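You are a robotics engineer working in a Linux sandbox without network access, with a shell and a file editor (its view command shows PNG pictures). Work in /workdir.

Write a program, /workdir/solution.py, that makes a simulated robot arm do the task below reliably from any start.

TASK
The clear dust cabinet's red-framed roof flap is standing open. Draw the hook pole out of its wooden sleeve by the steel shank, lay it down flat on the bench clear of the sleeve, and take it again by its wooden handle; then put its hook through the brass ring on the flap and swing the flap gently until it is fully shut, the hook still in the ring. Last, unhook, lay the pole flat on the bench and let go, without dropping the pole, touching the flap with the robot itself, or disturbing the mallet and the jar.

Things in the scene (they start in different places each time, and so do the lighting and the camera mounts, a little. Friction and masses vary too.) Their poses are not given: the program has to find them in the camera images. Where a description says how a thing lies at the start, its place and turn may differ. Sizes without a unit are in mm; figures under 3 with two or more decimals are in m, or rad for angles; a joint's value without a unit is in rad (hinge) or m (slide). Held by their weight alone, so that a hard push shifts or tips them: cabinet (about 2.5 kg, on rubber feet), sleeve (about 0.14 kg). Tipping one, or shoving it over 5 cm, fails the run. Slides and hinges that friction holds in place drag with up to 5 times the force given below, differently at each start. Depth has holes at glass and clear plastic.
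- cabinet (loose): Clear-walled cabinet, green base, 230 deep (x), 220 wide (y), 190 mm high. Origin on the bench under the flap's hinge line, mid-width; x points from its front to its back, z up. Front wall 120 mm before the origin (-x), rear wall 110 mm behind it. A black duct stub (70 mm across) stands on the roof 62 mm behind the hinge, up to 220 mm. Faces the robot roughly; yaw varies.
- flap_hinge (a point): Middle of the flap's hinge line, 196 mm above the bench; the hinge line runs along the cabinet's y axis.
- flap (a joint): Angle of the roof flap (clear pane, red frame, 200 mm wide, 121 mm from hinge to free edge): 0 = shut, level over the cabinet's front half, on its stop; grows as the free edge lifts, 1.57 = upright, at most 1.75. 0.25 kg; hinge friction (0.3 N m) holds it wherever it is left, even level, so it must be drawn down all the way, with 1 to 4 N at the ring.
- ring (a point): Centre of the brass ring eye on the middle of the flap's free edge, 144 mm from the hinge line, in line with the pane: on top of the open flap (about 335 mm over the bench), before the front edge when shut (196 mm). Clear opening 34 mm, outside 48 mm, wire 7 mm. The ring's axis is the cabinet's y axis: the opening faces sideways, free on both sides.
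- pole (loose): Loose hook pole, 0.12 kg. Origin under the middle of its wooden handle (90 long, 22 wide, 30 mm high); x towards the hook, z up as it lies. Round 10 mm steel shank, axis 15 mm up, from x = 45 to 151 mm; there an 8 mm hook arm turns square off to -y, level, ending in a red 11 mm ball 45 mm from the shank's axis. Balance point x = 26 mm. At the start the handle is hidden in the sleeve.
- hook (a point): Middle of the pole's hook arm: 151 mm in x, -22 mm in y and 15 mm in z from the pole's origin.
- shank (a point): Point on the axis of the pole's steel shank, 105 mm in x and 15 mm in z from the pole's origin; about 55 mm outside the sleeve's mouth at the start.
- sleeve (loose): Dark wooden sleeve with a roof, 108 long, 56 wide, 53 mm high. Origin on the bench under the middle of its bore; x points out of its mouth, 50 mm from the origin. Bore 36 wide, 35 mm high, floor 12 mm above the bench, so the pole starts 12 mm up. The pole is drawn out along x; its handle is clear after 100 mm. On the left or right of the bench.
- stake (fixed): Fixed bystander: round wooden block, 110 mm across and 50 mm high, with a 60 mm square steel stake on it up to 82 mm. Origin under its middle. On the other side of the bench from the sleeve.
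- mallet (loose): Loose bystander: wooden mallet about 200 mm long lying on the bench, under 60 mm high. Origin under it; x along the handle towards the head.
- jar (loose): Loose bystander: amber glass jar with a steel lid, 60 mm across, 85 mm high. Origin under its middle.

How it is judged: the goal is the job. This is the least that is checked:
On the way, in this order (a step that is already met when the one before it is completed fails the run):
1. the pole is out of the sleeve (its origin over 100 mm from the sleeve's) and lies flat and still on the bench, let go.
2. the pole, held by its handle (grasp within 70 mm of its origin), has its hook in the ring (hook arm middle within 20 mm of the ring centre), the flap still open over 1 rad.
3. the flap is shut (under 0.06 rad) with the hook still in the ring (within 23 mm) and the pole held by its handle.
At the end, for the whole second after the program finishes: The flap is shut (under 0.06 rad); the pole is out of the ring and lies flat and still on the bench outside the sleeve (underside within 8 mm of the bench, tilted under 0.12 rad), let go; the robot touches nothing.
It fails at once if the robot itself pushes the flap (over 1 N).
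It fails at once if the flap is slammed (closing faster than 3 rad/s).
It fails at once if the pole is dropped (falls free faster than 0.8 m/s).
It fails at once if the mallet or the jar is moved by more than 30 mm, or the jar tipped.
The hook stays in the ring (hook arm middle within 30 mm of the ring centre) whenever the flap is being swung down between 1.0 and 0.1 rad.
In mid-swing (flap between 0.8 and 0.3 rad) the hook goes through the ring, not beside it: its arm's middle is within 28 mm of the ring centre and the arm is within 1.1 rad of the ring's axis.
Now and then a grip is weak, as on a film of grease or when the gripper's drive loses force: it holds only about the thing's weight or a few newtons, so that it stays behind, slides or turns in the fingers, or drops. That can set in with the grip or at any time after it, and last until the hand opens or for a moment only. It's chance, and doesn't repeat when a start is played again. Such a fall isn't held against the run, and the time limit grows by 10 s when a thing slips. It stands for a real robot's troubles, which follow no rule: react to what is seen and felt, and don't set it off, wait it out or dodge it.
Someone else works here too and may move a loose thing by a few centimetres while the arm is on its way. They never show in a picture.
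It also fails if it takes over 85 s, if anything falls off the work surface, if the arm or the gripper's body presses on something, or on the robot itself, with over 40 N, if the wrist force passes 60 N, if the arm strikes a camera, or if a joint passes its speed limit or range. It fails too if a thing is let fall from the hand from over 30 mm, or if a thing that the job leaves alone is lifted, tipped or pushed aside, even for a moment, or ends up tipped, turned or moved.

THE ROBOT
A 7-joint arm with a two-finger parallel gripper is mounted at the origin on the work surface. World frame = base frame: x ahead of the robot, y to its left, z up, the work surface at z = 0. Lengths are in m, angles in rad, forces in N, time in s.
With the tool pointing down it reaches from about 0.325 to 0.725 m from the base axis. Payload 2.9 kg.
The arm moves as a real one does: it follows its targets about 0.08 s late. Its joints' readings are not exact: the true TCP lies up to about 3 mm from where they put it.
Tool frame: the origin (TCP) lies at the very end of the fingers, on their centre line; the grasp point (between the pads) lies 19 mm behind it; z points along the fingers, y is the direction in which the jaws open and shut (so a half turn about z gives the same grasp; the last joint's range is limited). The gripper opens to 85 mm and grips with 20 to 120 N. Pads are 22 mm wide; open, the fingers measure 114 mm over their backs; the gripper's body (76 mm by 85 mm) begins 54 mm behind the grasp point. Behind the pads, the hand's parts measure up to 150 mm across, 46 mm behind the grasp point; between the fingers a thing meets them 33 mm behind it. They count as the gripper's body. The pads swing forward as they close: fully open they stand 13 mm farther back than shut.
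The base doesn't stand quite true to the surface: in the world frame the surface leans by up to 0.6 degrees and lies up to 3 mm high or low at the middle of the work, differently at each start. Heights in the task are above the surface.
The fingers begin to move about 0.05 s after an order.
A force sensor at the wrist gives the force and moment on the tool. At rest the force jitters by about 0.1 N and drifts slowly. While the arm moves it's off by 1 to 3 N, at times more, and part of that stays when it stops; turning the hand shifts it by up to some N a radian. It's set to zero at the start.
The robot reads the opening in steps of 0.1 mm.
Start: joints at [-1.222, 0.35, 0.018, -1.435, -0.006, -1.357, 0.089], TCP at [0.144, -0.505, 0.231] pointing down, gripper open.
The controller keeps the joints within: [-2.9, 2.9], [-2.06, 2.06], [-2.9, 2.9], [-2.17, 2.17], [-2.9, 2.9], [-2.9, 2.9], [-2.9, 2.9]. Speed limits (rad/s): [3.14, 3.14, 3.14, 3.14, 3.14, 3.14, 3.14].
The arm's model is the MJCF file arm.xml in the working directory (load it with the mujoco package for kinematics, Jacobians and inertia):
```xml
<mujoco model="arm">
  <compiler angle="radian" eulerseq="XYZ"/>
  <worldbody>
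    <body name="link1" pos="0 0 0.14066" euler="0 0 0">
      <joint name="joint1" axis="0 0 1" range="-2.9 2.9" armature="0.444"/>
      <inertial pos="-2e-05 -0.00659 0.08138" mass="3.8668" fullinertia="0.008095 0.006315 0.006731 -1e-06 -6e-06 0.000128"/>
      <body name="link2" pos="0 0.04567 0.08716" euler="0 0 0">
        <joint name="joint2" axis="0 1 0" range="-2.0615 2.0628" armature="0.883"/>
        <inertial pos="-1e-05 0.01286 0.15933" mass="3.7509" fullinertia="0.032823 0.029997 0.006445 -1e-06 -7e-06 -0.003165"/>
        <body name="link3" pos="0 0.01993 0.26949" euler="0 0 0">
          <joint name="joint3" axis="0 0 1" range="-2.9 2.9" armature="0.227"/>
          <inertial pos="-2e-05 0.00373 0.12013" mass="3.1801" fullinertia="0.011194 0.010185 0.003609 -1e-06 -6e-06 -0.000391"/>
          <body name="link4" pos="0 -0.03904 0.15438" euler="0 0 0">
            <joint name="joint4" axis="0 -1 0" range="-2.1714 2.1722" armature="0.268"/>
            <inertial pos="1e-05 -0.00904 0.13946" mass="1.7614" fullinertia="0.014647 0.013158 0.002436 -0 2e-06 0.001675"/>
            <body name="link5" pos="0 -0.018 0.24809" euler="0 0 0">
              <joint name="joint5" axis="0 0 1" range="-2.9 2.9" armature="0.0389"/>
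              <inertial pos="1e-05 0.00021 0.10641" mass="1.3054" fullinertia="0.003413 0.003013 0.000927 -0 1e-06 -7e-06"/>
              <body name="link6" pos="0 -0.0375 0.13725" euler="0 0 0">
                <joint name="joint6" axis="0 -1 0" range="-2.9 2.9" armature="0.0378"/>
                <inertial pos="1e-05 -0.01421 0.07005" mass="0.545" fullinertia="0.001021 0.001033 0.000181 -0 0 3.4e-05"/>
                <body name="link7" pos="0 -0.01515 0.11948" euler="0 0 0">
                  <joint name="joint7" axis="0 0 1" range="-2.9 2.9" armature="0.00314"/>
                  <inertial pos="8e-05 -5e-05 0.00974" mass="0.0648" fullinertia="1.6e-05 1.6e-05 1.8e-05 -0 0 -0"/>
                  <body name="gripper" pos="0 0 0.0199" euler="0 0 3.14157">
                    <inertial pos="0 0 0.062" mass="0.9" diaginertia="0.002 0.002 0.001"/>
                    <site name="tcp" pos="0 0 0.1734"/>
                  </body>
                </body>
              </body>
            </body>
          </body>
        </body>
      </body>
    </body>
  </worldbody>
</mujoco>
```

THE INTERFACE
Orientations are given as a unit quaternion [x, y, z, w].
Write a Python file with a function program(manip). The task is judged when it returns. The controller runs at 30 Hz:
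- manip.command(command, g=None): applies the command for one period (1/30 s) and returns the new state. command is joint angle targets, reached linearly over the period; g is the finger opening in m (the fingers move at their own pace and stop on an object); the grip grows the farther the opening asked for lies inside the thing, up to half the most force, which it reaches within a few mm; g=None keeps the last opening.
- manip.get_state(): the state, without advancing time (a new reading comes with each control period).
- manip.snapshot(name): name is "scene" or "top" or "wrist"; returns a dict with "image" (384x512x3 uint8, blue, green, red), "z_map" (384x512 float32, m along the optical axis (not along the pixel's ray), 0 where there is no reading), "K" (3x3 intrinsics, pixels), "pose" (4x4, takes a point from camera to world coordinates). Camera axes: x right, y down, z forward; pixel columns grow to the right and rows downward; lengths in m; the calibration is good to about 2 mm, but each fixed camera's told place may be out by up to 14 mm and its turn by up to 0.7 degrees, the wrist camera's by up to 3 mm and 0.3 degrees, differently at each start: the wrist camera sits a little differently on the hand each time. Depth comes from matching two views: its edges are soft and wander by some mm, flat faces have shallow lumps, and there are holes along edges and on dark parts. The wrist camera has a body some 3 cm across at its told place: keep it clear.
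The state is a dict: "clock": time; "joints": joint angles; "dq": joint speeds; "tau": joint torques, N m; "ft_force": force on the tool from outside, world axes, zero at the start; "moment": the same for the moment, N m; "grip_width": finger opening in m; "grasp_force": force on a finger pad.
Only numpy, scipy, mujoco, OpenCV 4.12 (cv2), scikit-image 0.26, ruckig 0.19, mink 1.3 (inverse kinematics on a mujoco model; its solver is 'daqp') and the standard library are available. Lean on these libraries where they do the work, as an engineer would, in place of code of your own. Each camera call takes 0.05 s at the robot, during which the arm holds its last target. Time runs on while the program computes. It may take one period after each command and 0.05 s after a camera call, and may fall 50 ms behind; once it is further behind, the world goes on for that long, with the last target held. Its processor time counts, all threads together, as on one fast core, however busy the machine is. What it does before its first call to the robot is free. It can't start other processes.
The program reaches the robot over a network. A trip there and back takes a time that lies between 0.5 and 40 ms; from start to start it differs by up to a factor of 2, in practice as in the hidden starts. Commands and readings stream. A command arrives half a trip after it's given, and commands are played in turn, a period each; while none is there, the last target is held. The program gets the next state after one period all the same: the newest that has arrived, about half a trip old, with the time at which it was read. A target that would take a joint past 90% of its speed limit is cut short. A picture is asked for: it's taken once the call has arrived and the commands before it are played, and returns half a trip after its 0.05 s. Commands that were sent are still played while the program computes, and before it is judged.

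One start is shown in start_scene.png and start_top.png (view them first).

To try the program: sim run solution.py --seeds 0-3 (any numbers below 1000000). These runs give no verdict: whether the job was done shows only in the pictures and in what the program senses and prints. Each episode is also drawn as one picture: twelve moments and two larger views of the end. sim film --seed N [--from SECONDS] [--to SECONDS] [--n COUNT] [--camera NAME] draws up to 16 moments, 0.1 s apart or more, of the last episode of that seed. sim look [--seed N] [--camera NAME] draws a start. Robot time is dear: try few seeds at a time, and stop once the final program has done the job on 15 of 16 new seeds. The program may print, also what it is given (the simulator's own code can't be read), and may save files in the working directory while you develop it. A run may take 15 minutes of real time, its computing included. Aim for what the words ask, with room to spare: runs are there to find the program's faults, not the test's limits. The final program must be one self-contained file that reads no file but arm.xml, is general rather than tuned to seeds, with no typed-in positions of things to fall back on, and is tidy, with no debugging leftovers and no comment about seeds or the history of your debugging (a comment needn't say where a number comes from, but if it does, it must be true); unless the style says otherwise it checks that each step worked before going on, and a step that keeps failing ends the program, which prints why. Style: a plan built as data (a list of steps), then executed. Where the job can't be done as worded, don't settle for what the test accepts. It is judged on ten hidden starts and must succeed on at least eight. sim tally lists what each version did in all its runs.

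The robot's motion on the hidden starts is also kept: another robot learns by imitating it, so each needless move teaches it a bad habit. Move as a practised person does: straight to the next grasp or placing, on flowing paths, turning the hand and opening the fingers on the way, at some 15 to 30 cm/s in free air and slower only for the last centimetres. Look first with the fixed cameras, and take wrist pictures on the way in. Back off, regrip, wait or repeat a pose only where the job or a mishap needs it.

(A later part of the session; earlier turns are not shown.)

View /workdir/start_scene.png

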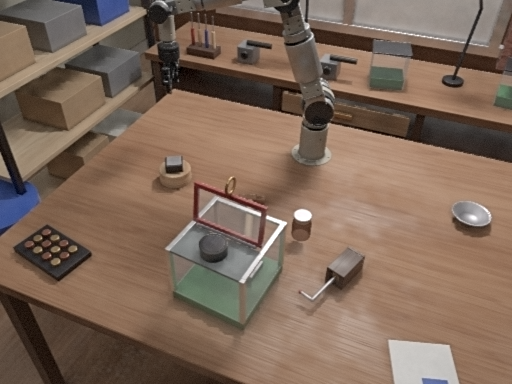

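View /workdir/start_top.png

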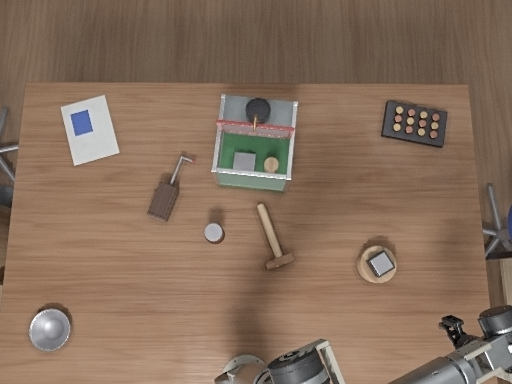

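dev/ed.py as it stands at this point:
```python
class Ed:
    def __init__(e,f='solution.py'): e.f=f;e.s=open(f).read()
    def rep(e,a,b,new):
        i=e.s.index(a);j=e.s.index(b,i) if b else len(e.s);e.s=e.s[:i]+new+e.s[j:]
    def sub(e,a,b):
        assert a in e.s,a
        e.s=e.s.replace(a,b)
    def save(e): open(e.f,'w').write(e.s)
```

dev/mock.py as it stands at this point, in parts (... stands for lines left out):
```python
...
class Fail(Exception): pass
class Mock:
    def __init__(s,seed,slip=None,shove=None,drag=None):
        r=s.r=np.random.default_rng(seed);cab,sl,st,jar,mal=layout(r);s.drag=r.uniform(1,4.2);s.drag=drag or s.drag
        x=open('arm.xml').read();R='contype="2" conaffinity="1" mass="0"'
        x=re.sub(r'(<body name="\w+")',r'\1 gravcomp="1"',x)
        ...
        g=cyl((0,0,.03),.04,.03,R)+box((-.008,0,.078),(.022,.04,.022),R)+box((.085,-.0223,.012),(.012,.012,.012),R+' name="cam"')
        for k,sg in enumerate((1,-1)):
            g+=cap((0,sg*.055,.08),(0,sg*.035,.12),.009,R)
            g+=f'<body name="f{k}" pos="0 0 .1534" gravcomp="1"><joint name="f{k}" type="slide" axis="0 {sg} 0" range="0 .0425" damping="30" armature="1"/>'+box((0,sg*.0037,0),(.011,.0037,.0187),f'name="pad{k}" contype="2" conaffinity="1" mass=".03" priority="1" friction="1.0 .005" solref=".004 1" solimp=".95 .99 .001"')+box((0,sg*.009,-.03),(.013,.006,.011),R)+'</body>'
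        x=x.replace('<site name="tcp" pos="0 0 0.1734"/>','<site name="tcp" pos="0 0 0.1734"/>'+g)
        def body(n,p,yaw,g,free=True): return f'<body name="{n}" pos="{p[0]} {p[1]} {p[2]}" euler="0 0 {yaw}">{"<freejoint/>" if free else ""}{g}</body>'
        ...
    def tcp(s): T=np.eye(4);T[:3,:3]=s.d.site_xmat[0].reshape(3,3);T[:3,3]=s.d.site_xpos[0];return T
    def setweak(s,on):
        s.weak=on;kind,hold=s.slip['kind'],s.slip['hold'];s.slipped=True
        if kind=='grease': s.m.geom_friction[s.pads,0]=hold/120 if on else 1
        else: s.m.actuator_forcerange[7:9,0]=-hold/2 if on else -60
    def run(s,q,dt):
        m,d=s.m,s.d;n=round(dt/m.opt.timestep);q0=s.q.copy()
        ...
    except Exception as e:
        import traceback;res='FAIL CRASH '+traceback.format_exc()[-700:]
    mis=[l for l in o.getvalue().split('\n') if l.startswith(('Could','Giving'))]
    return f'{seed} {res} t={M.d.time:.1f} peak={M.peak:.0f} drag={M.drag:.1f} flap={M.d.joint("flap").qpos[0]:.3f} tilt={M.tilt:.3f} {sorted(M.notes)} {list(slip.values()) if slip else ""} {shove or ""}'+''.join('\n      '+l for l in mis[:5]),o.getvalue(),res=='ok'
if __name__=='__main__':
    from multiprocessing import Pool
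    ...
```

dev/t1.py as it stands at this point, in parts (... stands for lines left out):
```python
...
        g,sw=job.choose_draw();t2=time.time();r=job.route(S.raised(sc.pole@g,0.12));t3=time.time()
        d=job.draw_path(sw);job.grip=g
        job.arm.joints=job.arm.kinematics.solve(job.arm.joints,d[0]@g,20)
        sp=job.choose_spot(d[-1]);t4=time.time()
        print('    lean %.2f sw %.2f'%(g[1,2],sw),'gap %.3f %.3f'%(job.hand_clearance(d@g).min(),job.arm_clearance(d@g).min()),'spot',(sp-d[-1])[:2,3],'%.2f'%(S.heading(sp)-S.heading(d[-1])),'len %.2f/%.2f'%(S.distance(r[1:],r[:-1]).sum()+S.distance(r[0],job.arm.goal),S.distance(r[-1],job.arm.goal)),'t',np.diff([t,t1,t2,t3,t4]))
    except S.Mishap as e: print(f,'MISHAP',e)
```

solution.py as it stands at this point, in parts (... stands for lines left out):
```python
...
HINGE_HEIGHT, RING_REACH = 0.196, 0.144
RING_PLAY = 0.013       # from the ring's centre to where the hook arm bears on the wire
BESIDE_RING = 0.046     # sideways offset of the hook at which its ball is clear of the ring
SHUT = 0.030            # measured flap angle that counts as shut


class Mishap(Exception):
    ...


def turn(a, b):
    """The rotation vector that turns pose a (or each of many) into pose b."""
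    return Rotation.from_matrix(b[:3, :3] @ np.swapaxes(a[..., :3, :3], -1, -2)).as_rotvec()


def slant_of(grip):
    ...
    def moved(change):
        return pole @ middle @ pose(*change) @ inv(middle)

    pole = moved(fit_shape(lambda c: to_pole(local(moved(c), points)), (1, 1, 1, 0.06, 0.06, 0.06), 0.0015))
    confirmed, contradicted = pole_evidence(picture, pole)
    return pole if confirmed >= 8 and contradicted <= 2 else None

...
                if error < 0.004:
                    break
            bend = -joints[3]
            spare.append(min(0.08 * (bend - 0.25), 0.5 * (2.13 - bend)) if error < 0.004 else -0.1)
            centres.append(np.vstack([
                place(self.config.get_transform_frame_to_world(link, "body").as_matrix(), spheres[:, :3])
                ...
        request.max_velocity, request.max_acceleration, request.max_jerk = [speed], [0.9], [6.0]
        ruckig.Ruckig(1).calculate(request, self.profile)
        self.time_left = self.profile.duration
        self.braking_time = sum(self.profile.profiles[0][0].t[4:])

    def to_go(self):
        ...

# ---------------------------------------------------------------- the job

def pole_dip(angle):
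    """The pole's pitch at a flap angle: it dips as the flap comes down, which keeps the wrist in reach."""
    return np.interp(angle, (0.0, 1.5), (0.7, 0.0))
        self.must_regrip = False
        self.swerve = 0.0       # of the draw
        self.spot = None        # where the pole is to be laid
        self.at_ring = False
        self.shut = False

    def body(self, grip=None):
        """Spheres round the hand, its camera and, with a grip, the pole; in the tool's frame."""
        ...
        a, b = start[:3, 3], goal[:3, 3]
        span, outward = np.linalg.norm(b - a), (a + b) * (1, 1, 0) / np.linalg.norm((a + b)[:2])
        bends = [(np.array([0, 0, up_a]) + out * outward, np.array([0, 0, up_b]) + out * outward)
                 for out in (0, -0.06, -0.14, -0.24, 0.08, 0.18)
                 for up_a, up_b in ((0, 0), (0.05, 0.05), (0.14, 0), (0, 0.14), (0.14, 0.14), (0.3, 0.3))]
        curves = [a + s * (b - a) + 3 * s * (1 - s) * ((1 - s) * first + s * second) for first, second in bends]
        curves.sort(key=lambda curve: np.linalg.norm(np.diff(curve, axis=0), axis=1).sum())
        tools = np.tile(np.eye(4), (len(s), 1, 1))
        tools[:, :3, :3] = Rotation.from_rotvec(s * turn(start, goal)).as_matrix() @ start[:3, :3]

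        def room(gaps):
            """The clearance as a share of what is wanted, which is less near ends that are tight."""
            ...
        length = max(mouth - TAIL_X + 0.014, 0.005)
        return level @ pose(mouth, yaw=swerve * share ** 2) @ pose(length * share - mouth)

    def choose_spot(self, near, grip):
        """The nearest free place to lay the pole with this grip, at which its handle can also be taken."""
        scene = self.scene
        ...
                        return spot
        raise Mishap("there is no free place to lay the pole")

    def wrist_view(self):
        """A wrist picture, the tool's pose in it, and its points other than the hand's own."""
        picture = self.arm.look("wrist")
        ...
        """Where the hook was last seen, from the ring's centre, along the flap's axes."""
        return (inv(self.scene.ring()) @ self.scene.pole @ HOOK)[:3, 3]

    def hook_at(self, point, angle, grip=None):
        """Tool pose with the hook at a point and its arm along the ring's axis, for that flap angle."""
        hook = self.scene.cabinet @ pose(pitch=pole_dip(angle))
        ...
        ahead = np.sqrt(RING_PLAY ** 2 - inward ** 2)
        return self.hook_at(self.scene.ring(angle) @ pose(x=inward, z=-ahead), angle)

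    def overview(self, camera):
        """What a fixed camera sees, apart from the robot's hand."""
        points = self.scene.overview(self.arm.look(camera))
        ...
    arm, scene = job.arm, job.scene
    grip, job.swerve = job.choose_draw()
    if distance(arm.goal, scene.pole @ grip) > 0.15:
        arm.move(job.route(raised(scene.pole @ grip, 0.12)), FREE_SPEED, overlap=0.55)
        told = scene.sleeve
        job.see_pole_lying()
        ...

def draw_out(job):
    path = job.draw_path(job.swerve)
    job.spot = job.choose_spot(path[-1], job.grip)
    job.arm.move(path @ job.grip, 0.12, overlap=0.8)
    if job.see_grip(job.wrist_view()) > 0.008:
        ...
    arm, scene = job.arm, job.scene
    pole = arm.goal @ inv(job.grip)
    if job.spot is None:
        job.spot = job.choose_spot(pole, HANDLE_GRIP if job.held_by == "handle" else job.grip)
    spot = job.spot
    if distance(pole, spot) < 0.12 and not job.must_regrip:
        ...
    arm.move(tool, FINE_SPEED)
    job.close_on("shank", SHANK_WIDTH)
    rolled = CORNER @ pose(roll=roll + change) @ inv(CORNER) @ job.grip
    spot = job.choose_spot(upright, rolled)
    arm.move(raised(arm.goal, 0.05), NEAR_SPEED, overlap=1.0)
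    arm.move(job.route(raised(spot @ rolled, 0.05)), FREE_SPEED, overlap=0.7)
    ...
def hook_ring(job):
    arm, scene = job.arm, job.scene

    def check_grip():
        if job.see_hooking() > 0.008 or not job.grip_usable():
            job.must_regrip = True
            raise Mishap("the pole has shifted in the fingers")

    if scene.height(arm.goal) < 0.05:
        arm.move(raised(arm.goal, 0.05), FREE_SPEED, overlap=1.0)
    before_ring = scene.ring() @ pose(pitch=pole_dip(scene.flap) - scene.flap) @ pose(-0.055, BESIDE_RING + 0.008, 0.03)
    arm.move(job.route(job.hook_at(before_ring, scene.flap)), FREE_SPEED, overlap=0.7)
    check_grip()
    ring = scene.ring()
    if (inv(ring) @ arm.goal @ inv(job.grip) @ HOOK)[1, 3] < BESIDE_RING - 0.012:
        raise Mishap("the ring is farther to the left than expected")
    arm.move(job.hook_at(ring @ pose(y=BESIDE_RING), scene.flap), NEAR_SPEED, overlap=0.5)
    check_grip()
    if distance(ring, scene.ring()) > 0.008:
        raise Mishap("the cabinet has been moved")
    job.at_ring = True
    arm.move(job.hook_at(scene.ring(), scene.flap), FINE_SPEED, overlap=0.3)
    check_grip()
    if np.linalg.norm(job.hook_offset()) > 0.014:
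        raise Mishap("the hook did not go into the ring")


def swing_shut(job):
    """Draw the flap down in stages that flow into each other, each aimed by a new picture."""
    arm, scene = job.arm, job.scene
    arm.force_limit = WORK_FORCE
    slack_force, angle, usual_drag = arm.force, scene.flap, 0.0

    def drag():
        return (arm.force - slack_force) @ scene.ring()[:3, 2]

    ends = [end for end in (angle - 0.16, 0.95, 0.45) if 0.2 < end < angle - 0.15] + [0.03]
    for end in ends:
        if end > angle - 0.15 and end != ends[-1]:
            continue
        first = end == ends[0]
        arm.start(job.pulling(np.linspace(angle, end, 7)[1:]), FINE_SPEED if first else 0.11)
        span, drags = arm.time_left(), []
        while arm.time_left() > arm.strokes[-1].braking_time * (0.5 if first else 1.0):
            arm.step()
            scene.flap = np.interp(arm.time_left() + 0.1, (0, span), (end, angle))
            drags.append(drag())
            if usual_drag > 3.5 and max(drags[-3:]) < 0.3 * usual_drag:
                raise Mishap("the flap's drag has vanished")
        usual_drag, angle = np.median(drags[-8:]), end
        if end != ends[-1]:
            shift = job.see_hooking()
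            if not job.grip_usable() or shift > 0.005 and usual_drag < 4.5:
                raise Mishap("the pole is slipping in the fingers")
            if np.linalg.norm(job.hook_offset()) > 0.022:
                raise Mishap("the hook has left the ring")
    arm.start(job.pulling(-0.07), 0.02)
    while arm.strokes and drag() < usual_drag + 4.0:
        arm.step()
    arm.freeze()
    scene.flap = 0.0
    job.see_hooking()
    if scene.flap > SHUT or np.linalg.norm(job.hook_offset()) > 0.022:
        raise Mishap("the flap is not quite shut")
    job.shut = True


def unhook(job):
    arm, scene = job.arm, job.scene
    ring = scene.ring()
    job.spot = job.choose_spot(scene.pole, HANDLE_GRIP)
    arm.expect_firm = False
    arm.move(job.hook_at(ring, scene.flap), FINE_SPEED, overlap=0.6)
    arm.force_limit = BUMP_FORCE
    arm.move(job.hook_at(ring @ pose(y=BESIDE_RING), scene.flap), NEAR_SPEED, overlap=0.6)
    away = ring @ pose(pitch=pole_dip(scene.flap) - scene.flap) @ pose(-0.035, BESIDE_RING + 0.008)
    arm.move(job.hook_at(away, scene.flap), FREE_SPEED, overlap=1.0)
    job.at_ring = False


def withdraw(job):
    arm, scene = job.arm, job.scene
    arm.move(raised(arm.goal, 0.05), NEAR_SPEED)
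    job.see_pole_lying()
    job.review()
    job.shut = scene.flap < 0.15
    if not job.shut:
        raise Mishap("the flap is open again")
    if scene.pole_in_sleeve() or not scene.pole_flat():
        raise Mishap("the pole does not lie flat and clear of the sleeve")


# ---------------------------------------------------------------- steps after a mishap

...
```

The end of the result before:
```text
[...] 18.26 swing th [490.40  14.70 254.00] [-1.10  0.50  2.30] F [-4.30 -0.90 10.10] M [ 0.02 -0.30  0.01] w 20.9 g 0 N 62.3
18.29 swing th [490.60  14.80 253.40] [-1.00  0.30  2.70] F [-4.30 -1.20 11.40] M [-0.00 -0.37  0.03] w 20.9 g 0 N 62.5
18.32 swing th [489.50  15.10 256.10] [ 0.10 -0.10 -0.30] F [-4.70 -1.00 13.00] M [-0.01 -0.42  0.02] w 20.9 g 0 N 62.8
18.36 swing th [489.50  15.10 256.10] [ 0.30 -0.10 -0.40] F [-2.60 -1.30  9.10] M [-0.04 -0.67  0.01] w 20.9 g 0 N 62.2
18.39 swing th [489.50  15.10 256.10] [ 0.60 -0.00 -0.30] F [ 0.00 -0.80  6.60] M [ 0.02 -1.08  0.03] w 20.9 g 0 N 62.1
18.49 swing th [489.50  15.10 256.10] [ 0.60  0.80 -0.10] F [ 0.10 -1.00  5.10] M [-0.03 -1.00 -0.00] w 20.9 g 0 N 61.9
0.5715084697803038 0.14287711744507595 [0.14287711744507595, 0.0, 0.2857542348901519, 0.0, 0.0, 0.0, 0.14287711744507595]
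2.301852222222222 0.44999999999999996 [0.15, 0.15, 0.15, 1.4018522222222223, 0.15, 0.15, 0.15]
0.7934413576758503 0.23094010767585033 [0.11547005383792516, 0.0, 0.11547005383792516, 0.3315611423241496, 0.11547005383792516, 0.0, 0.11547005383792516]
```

```bash
cd /workdir; python - <<'E'
import sys;sys.path.insert(0,'dev')
from ed import Ed
e=Ed()
e.sub('sum(self.profile.profiles[0][0].t[4:])','(self.profile.duration - self.profile.profiles[0][0].t[3]) / 2')
e.sub('min(0.08 * (bend - 0.25), 0.5 * (2.13 - bend))','min(0.13 * (bend - 0.2), 0.5 * (2.13 - bend))')
e.sub('''    pole = moved(fit_shape(lambda c: to_pole(local(moved(c), points)), (1, 1, 1, 0.06, 0.06, 0.06), 0.0015))
''','''    # Points sunk into the pole along their rays pull its axis in, so that the surface fit starts on the near side.
    rays = points[::3] - picture.camera[:3, 3]
    sunk = points[::3] + 0.004 * rays / np.linalg.norm(rays, axis=1, keepdims=True)
    lengths = (1, 1, 1, 0.06, 0.06, 0.06)
    pole = moved(fit_shape(lambda c: to_pole(local(moved(c), sunk)) + 0.004, lengths, 0.003))
    pole = moved(fit_shape(lambda c: to_pole(local(moved(c), points)), lengths, 0.0015))
''')
e.rep('def pole_dip','class Job','')
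e.sub("        self.at_ring = False\n        self.shut","        self.at_ring = False\n        self.tip_up_at = None   # with a stiff hinge, the flap angle at which pulling changes to pushing\n        self.shut")
e.rep('    def hook_at','    def overview(self, camera','''    def pole_dip(self, angle):
        """The pole's pitch at a flap angle. It dips as the flap comes down, which keeps the wrist in reach.

        A stiff hinge would twist the pole in the fingers while it lies in line with the pane, so then
        it is tipped through that position with the flap at rest.
        """
        if self.tip_up_at is None:
            return np.interp(angle, (0.0, 1.5), (0.7, 0.0))
        at = self.tip_up_at
        return np.interp(angle, (0.0, at - TIP_UP_SPAN, at, 1.5), (0.75, at + 0.42, at - 0.45, 0.0))

    def hook_at(self, point, angle, grip=None):
        """Tool pose with the hook at a point and its arm along the ring's axis, for that flap angle."""
        hook = self.scene.cabinet @ pose(pitch=self.pole_dip(angle))
        hook[..., :3, 3] = point[..., :3, 3]
        return hook @ inv(HOOK) @ (self.grip if grip is None else grip)

    def near_ring(self, back, left, up):
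        """Tool pose with the hook off the ring's centre by that much, along the pole's own axes."""
        angle = self.scene.flap
        return self.hook_at(self.scene.ring() @ pose(pitch=self.pole_dip(angle) - angle) @ pose(-back, left, up), angle)

    def working(self, angle):
        """Tool pose that brings the flap to an angle, the hook bearing on the ring's wire.

        Near upright it bears towards the hinge, which presses the cabinet onto its feet so that it
        doesn't tip. With a stiff hinge it then bears so that the force runs more along the pole.
        """
        inward, loose = np.interp(angle, (0.9, 1.3), (0.0, 0.008)), 0.0
        if self.tip_up_at is not None:
            at = self.tip_up_at
            inward = inward + np.interp(angle, (at - TIP_UP_SPAN, at, 0.9), (0.005, -0.005, 0.0))
            loose = np.interp(at - angle, np.linspace(0, TIP_UP_SPAN, 4), (0, 0.008, 0.008, 0))
        ahead = np.sqrt(RING_PLAY ** 2 - inward ** 2) - loose
        return self.hook_at(self.scene.ring(angle) @ pose(x=inward, z=-ahead), angle)

''')
e.sub("SHUT = 0.030            # measured flap angle that counts as shut\n","STIFF_DRAG = 5.5        # force at the ring above which the hinge counts as stiff\nTIP_UP_SPAN = 0.03      # of flap angle, over which the pole is tipped up\n")
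e.rep('    before_ring = ','    check_grip()\n    ring =','''    arm.move(job.route(job.near_ring(0.055, BESIDE_RING + 0.008, 0.03)), FREE_SPEED, overlap=0.6)
''')
e.sub('arm.move(job.hook_at(ring @ pose(y=BESIDE_RING), scene.flap), NEAR_SPEED, overlap=0.5)\n    check','arm.move(job.near_ring(0, BESIDE_RING, 0), NEAR_SPEED, overlap=0.65)\n    check')
e.sub('arm.move(job.hook_at(scene.ring(), scene.flap), FINE_SPEED, overlap=0.3)','arm.move(job.near_ring(0, 0, 0), FINE_SPEED, overlap=0.6)')
e.rep('def swing_shut','def withdraw','''def swing_shut(job):
    """Bring the flap down in stages that flow into each other, each aimed by a new picture."""
    arm, scene = job.arm, job.scene
    arm.force_limit = WORK_FORCE
    slack_force, angle, usual_drag, nearly_shut = arm.force, scene.flap, 0.0, 0.03

    def drag():
        return (arm.force - slack_force) @ scene.ring()[:3, 2]

    def stage(end, speed):
        """Returns the drag towards the end of the stage."""
        arm.start(job.working(np.linspace(angle, end, 13)[1:]), speed)
        span, drags, carried = arm.time_left(), [0.0], False
        while arm.time_left() > arm.strokes[-1].braking_time:
            arm.step()
            scene.flap = np.interp(arm.time_left() + 0.1, (0, span), (end, angle))
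            drags.append(drag())
            carried |= usual_drag > 3.0 and drags[-1] > 0.6 * usual_drag
            if carried and max(drags[-3:]) < 0.25 * usual_drag:
                raise Mishap("the flap's drag has vanished")
        return np.median(drags[-5:])

    end, speed = max(angle - 0.22, nearly_shut), FINE_SPEED
    while angle > nearly_shut:
        if job.tip_up_at is not None and job.tip_up_at - TIP_UP_SPAN < angle <= job.tip_up_at:
            angles = np.linspace(angle, job.tip_up_at - TIP_UP_SPAN, 13)
            arm.move(job.working(angles[1:]), FREE_SPEED, overlap=0.8)
            angle = angles[-1]
        if job.tip_up_at is not None and angle > job.tip_up_at:
            end = max(end, job.tip_up_at)
        usual_drag, angle = stage(end, speed), end
        if angle > nearly_shut:
            shift = job.see_hooking()
            if not job.grip_usable() or shift > 0.005 and usual_drag < 4.0:
                raise Mishap("the pole is slipping in the fingers")
            if np.linalg.norm(job.hook_offset()) > 0.022:
                raise Mishap("the hook has left the ring")
        if usual_drag > STIFF_DRAG and job.tip_up_at is None and angle > 0.8:
            job.tip_up_at = np.interp(np.linalg.norm(scene.cabinet[:2, 3]), (0.6, 0.74), (0.68, 0.5))
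        end, speed = (angle - 0.5 if angle > 0.72 else nearly_shut), 0.11
    arm.start(job.working(-0.07), 0.02)
    while arm.strokes and drag() < usual_drag + 4.0:
        arm.step()
    felt_stop = bool(arm.strokes)
    arm.freeze()
    scene.flap = 0.0
    job.see_hooking()
    if scene.flap > (0.045 if felt_stop else 0.03) or np.linalg.norm(job.hook_offset()) > 0.022:
        raise Mishap("the flap is not quite shut")
    job.shut = True


def unhook(job):
    arm = job.arm
    clear = job.near_ring(0.035, BESIDE_RING + 0.008, 0)
    job.spot = job.choose_spot(clear, job.grip, HANDLE_GRIP)
    arm.expect_firm = False
    arm.move(job.near_ring(0, 0, 0), FINE_SPEED, overlap=1.0)
    arm.move(job.near_ring(0, BESIDE_RING, 0), NEAR_SPEED, overlap=0.8)
    arm.force_limit = BUMP_FORCE
    arm.move(clear, FREE_SPEED, overlap=1.0)
    job.at_ring = False


''')
e.rep('    def choose_spot','    def wrist_view','''    def choose_spot(self, start, grip, laying_grip):
        """The free place to lay the pole that is quickest to get to from a tool pose, and leaves room to take its handle."""
        scene, near = self.scene, start @ inv(grip)
        x, y, yaw = (values.ravel() for values in np.meshgrid(
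            near[0, 3] + spread(0.7, 0.025), near[1, 3] + spread(0.7, 0.025), heading(near) + spread(3.0, 0.2)))
        askew = np.abs(yaw - np.arctan2(y, x) - 0.1)
        keep = np.flatnonzero((np.hypot(x, y) > 0.56) & (np.hypot(x, y) < 0.73) & (x > 0.2) & (askew < 0.6))
        spots = scene.on_bench(x[keep], y[keep], yaw[keep])
        costs = distance(spots @ laying_grip, start) + 0.06 * np.abs(yaw[keep] - heading(near)) + 0.2 * askew[keep] ** 2
        for margin in (MARGIN, 0.5 * MARGIN):
            for batch in np.array_split(np.argsort(costs), max(1, len(costs) // 250)):
                footprint = place(spots[batch], POLE_SPHERES[:, :3])
                batch = batch[(scene.clearance(footprint, POLE_SPHERES[:, 3]) > margin - 0.01)
                              & (to_sleeve(local(scene.sleeve, footprint)).min(axis=1) > 0.022)
                              & (scene.bench_tree.query(footprint[:, [0, -1], :2])[0].max(axis=1) < 0.03)]
                batch = batch[self.hand_clearance(spots[batch] @ HANDLE_GRIP) > margin][:80]
                if len(batch) == 0:
                    continue
                way = [self.hand_clearance(between(start, spots[batch] @ laying_grip, s), grip) for s in (0.35, 0.7, 1)]
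                detours = 4 * np.maximum(margin - np.min(way, axis=0), 0)
                for spot in spots[batch[np.argsort(costs[batch] + detours)]]:
                    tools = np.array([raised(spot @ laying_grip, 0.04), spot @ laying_grip,
                                      raised(spot @ HANDLE_GRIP, 0.05), spot @ HANDLE_GRIP])
                    if self.hand_clearance(tools[1]) > margin and self.arm_clearance(tools).min() > margin:
                        return spot
        raise Mishap("there is no free place to lay the pole")

''')
e.sub('''    """The rotation vector that turns pose a (or each of many) into pose b."""
    return Rotation.from_matrix(b[:3, :3] @ np.swapaxes(a[..., :3, :3], -1, -2)).as_rotvec()
''','''    """The rotation vector that turns pose a into pose b; either may be an array of poses."""
    return Rotation.from_matrix(b[..., :3, :3] @ np.swapaxes(a[..., :3, :3], -1, -2)).as_rotvec()


def between(a, b, share):
    """The poses on the straight way from a to b, for an array of goals or a column of shares."""
    rotations = Rotation.from_rotvec(share * turn(a, b)).as_matrix()
    poses = np.tile(a, (len(rotations), 1, 1))
    poses[:, :3, :3] = rotations @ a[:3, :3]
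    poses[:, :3, 3] += share * (b[..., :3, 3] - a[:3, 3])
    return poses
''')
e.sub('''        tools = np.tile(np.eye(4), (len(s), 1, 1))
        tools[:, :3, :3] = Rotation.from_rotvec(s * turn(start, goal)).as_matrix() @ start[:3, :3]
''','''        tools = between(start, goal, s)
''')
e.sub('''                 for out in (0, -0.06, -0.14, -0.24, 0.08, 0.18)
                 for up_a, up_b in ((0, 0), (0.05, 0.05), (0.14, 0), (0, 0.14), (0.14, 0.14), (0.3, 0.3))]''','''                 for out in (0, -0.04, -0.09, -0.15, -0.24, 0.06, 0.15)
                 for up_a, up_b in ((0, 0), (0.04, 0.04), (0.1, 0), (0, 0.1), (0.11, 0.11), (0.2, 0.2), (0.35, 0.35))]''')
e.sub('job.choose_spot(path[-1], job.grip)','job.choose_spot(path[-1] @ job.grip, job.grip, job.grip)')
e.sub('job.choose_spot(pole, HANDLE_GRIP if','job.choose_spot(arm.goal, job.grip, HANDLE_GRIP if')
e.sub('job.choose_spot(upright, rolled)','job.choose_spot(arm.goal, job.grip, rolled)')
e.sub('job.shut = scene.flap < 0.15','job.shut = scene.flap < 0.12')
e.sub('''    arm.move(job.route(raised(scene.pole @ grip, 0.12)), FREE_SPEED, overlap=0.55)''','''    arm.move(job.route(raised(scene.pole @ grip, 0.12)), FREE_SPEED, overlap=0.65)''')
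e.save()
m=Ed('dev/mock.py')
m.sub("s.drag=r.uniform(1,4.2);","s.drag=r.uniform(1,5);s.mu=np.random.default_rng(seed+5).uniform(.5,.85);")
m.sub('friction="1.0 .005"','friction="{s.mu} .005"')
m.sub("hold/120 if on else 1","hold/120 if on else s.mu");m.sub("-hold/2 if on","-hold/2/s.mu if on")
m.sub("drag={M.drag:.1f}","drag={M.drag:.1f} mu={M.mu:.2f}")
m.save()
t=Ed('dev/t1.py');t.sub('job.choose_spot(d[-1])','job.choose_spot(d[-1]@g,g,g)');t.save()
E
python dev/t1.py | grep -E "lean|MIS"; python dev/mock.py drag5 0-15; python dev/mock.py drag5 2 | sed -n '/swing/,$p'
```

```text
    lean -0.00 sw 0.17 gap 0.038 0.076 spot [ 0.025 -0.025] 0.60 len 0.90/0.90 t [0.1745 0.0137 0.0086 0.0339]
    lean -0.00 sw 0.00 gap 0.057 0.113 spot [0.025 0.025] -0.40 len 0.37/0.37 t [0.1299 0.006  0.007  0.0449]
    lean -0.15 sw 0.17 gap 0.037 0.140 spot [ 0.05  -0.025] 0.40 len 0.78/0.78 t [0.1531 0.0228 0.0085 0.0397]
    lean 0.15 sw 0.00 gap 0.052 0.046 spot [0.025 0.   ] -0.40 len 0.55/0.55 t [0.1274 0.0279 0.0092 0.0408]
    lean 0.43 sw -0.34 gap 0.036 0.106 spot [ 0.05 -0.05] 0.00 len 0.44/0.44 t [0.1236 0.0795 0.007  0.0372]
    lean 0.15 sw 0.00 gap 0.050 0.060 spot [0.025 0.025] -0.40 len 0.45/0.45 t [0.1287 0.0173 0.0087 0.0412]
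    lean 0.30 sw -0.17 gap 0.040 0.063 spot [0.025 0.   ] 0.00 len 0.54/0.54 t [0.1292 0.076  0.0085 0.0407]
    lean -0.00 sw 0.17 gap 0.028 0.097 spot [0.05 0.  ] 0.40 len 0.84/0.83 t [0.1259 0.0145 0.0343 0.0393]
    lean -0.00 sw 0.00 gap 0.043 0.095 spot [0.025 0.   ] 0.00 len 0.79/0.79 t [0.1277 0.0066 0.0098 0.0415]
    lean -0.00 sw 0.00 gap 0.057 0.090 spot [ 0.025 -0.025] 0.40 len 1.01/1.00 t [0.1249 0.0072 0.064  0.0471]
    lean -0.15 sw 0.34 gap 0.034 0.113 spot [0.025 0.   ] 0.20 len 0.78/0.78 t [0.1424 0.0425 0.0067 0.0372]
    lean -0.00 sw 0.00 gap 0.057 0.124 spot [0.025 0.05 ] -0.80 len 0.35/0.35 t [0.1321 0.0065 0.0081 0.04  ]
    lean -0.00 sw 0.00 gap 0.057 0.077 spot [0.025 0.   ] 0.00 len 0.39/0.39 t [0.1236 0.0059 0.0085 0.043 ]
0 ok t=23.4 peak=21 drag=5.0 mu=0.78 flap=-0.001 tilt=0.016 []  
1 ok t=23.8 peak=20 drag=5.0 mu=0.69 flap=-0.001 tilt=0.009 []  
2 ok t=23.2 peak=21 drag=5.0 mu=0.72 flap=-0.001 tilt=0.014 []  
3 ok t=24.4 peak=23 drag=5.0 mu=0.61 flap=-0.001 tilt=0.015 []  
4 ok t=27.9 peak=23 drag=5.0 mu=0.80 flap=-0.001 tilt=0.002 []  
      Could not draw the pole out: the hand met an unexpected force.
5 ok t=22.9 peak=17 drag=5.0 mu=0.83 flap=-0.001 tilt=0.043 []  
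6 ok t=23.0 peak=19 drag=5.0 mu=0.54 flap=-0.001 tilt=0.007 []  
7 ok t=24.3 peak=20 drag=5.0 mu=0.59 flap=-0.001 tilt=0.015 []  
8 ok t=24.3 peak=20 drag=5.0 mu=0.80 flap=-0.001 tilt=0.006 []  
9 ok t=23.6 peak=14 drag=5.0 mu=0.79 flap=0.002 tilt=0.045 []  
10 ok t=23.9 peak=21 drag=5.0 mu=0.74 flap=-0.001 tilt=0.012 []  
11 ok t=23.0 peak=21 drag=5.0 mu=0.70 flap=-0.001 tilt=0.009 []  
12 ok t=22.8 peak=20 drag=5.0 mu=0.80 flap=-0.001 tilt=0.023 []  
13 ok t=24.7 peak=20 drag=5.0 mu=0.64 flap=-0.001 tilt=0.014 []  
14 ok t=28.9 peak=20 drag=5.0 mu=0.65 flap=-0.001 tilt=0.036 []  
      Could not draw the pole out: the hand met an unexpected force.
15 ok t=23.7 peak=16 drag=5.0 mu=0.60 flap=-0.000 tilt=0.037 []  
16 of 16
11.99 swing the flap shut
  12.63 grip at [34.4 -1.2 10.8] rpy deg [  0.2 -39.   -0.1] shift 0.4
  12.72 cab [634.8 -34.3   1.3] yaw 0.328 flap 1.435 hook [  5.4   0.9 -11.5] F [8.8 3.6 2.4]
  13.45 grip at [34.8 -1.5 11. ] rpy deg [ -0.3 -38.5   0. ] shift 0.9
  13.55 cab [634.4 -34.7   1.3] yaw 0.327 flap 1.014 hook [  0.5   1.4 -13.7] F [9.4 3.2 2.9]
  13.81 grip at [34.7 -1.2 10.8] rpy deg [  0.1 -38.5  -0. ] shift 0.4
  13.91 cab [632.9 -35.3   1.3] yaw 0.325 flap 0.830 hook [ -0.3   1.2 -12.9] F [9.7 4.1 3.4]
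  16.77 grip at [34.3 -1.2 10.4] rpy deg [  0.3 -36.   -0.2] shift 5.7
  16.87 cab [634.6 -34.4   0.4] yaw 0.330 flap 0.001 hook [  5.7   0.3 -11.6] F [-2.4 -1.   3.4]
16.87 unhook
17.80 lay the pole down
  20.43 grip at [33.5 -1.6 10.2] rpy deg [  0.3 -35.8   0.1] shift 0.8
21.83 withdraw the hand
  22.49 pole [ 510.1 -257.     1. ] h 0.1 ypr [-4.   0.1 -0.2] moved 0.8
The flap is shut and the pole lies on the bench.
KEY 58916

2 ok t=23.2 peak=21 drag=5.0 mu=0.72 flap=-0.001 tilt=0.014 []
```

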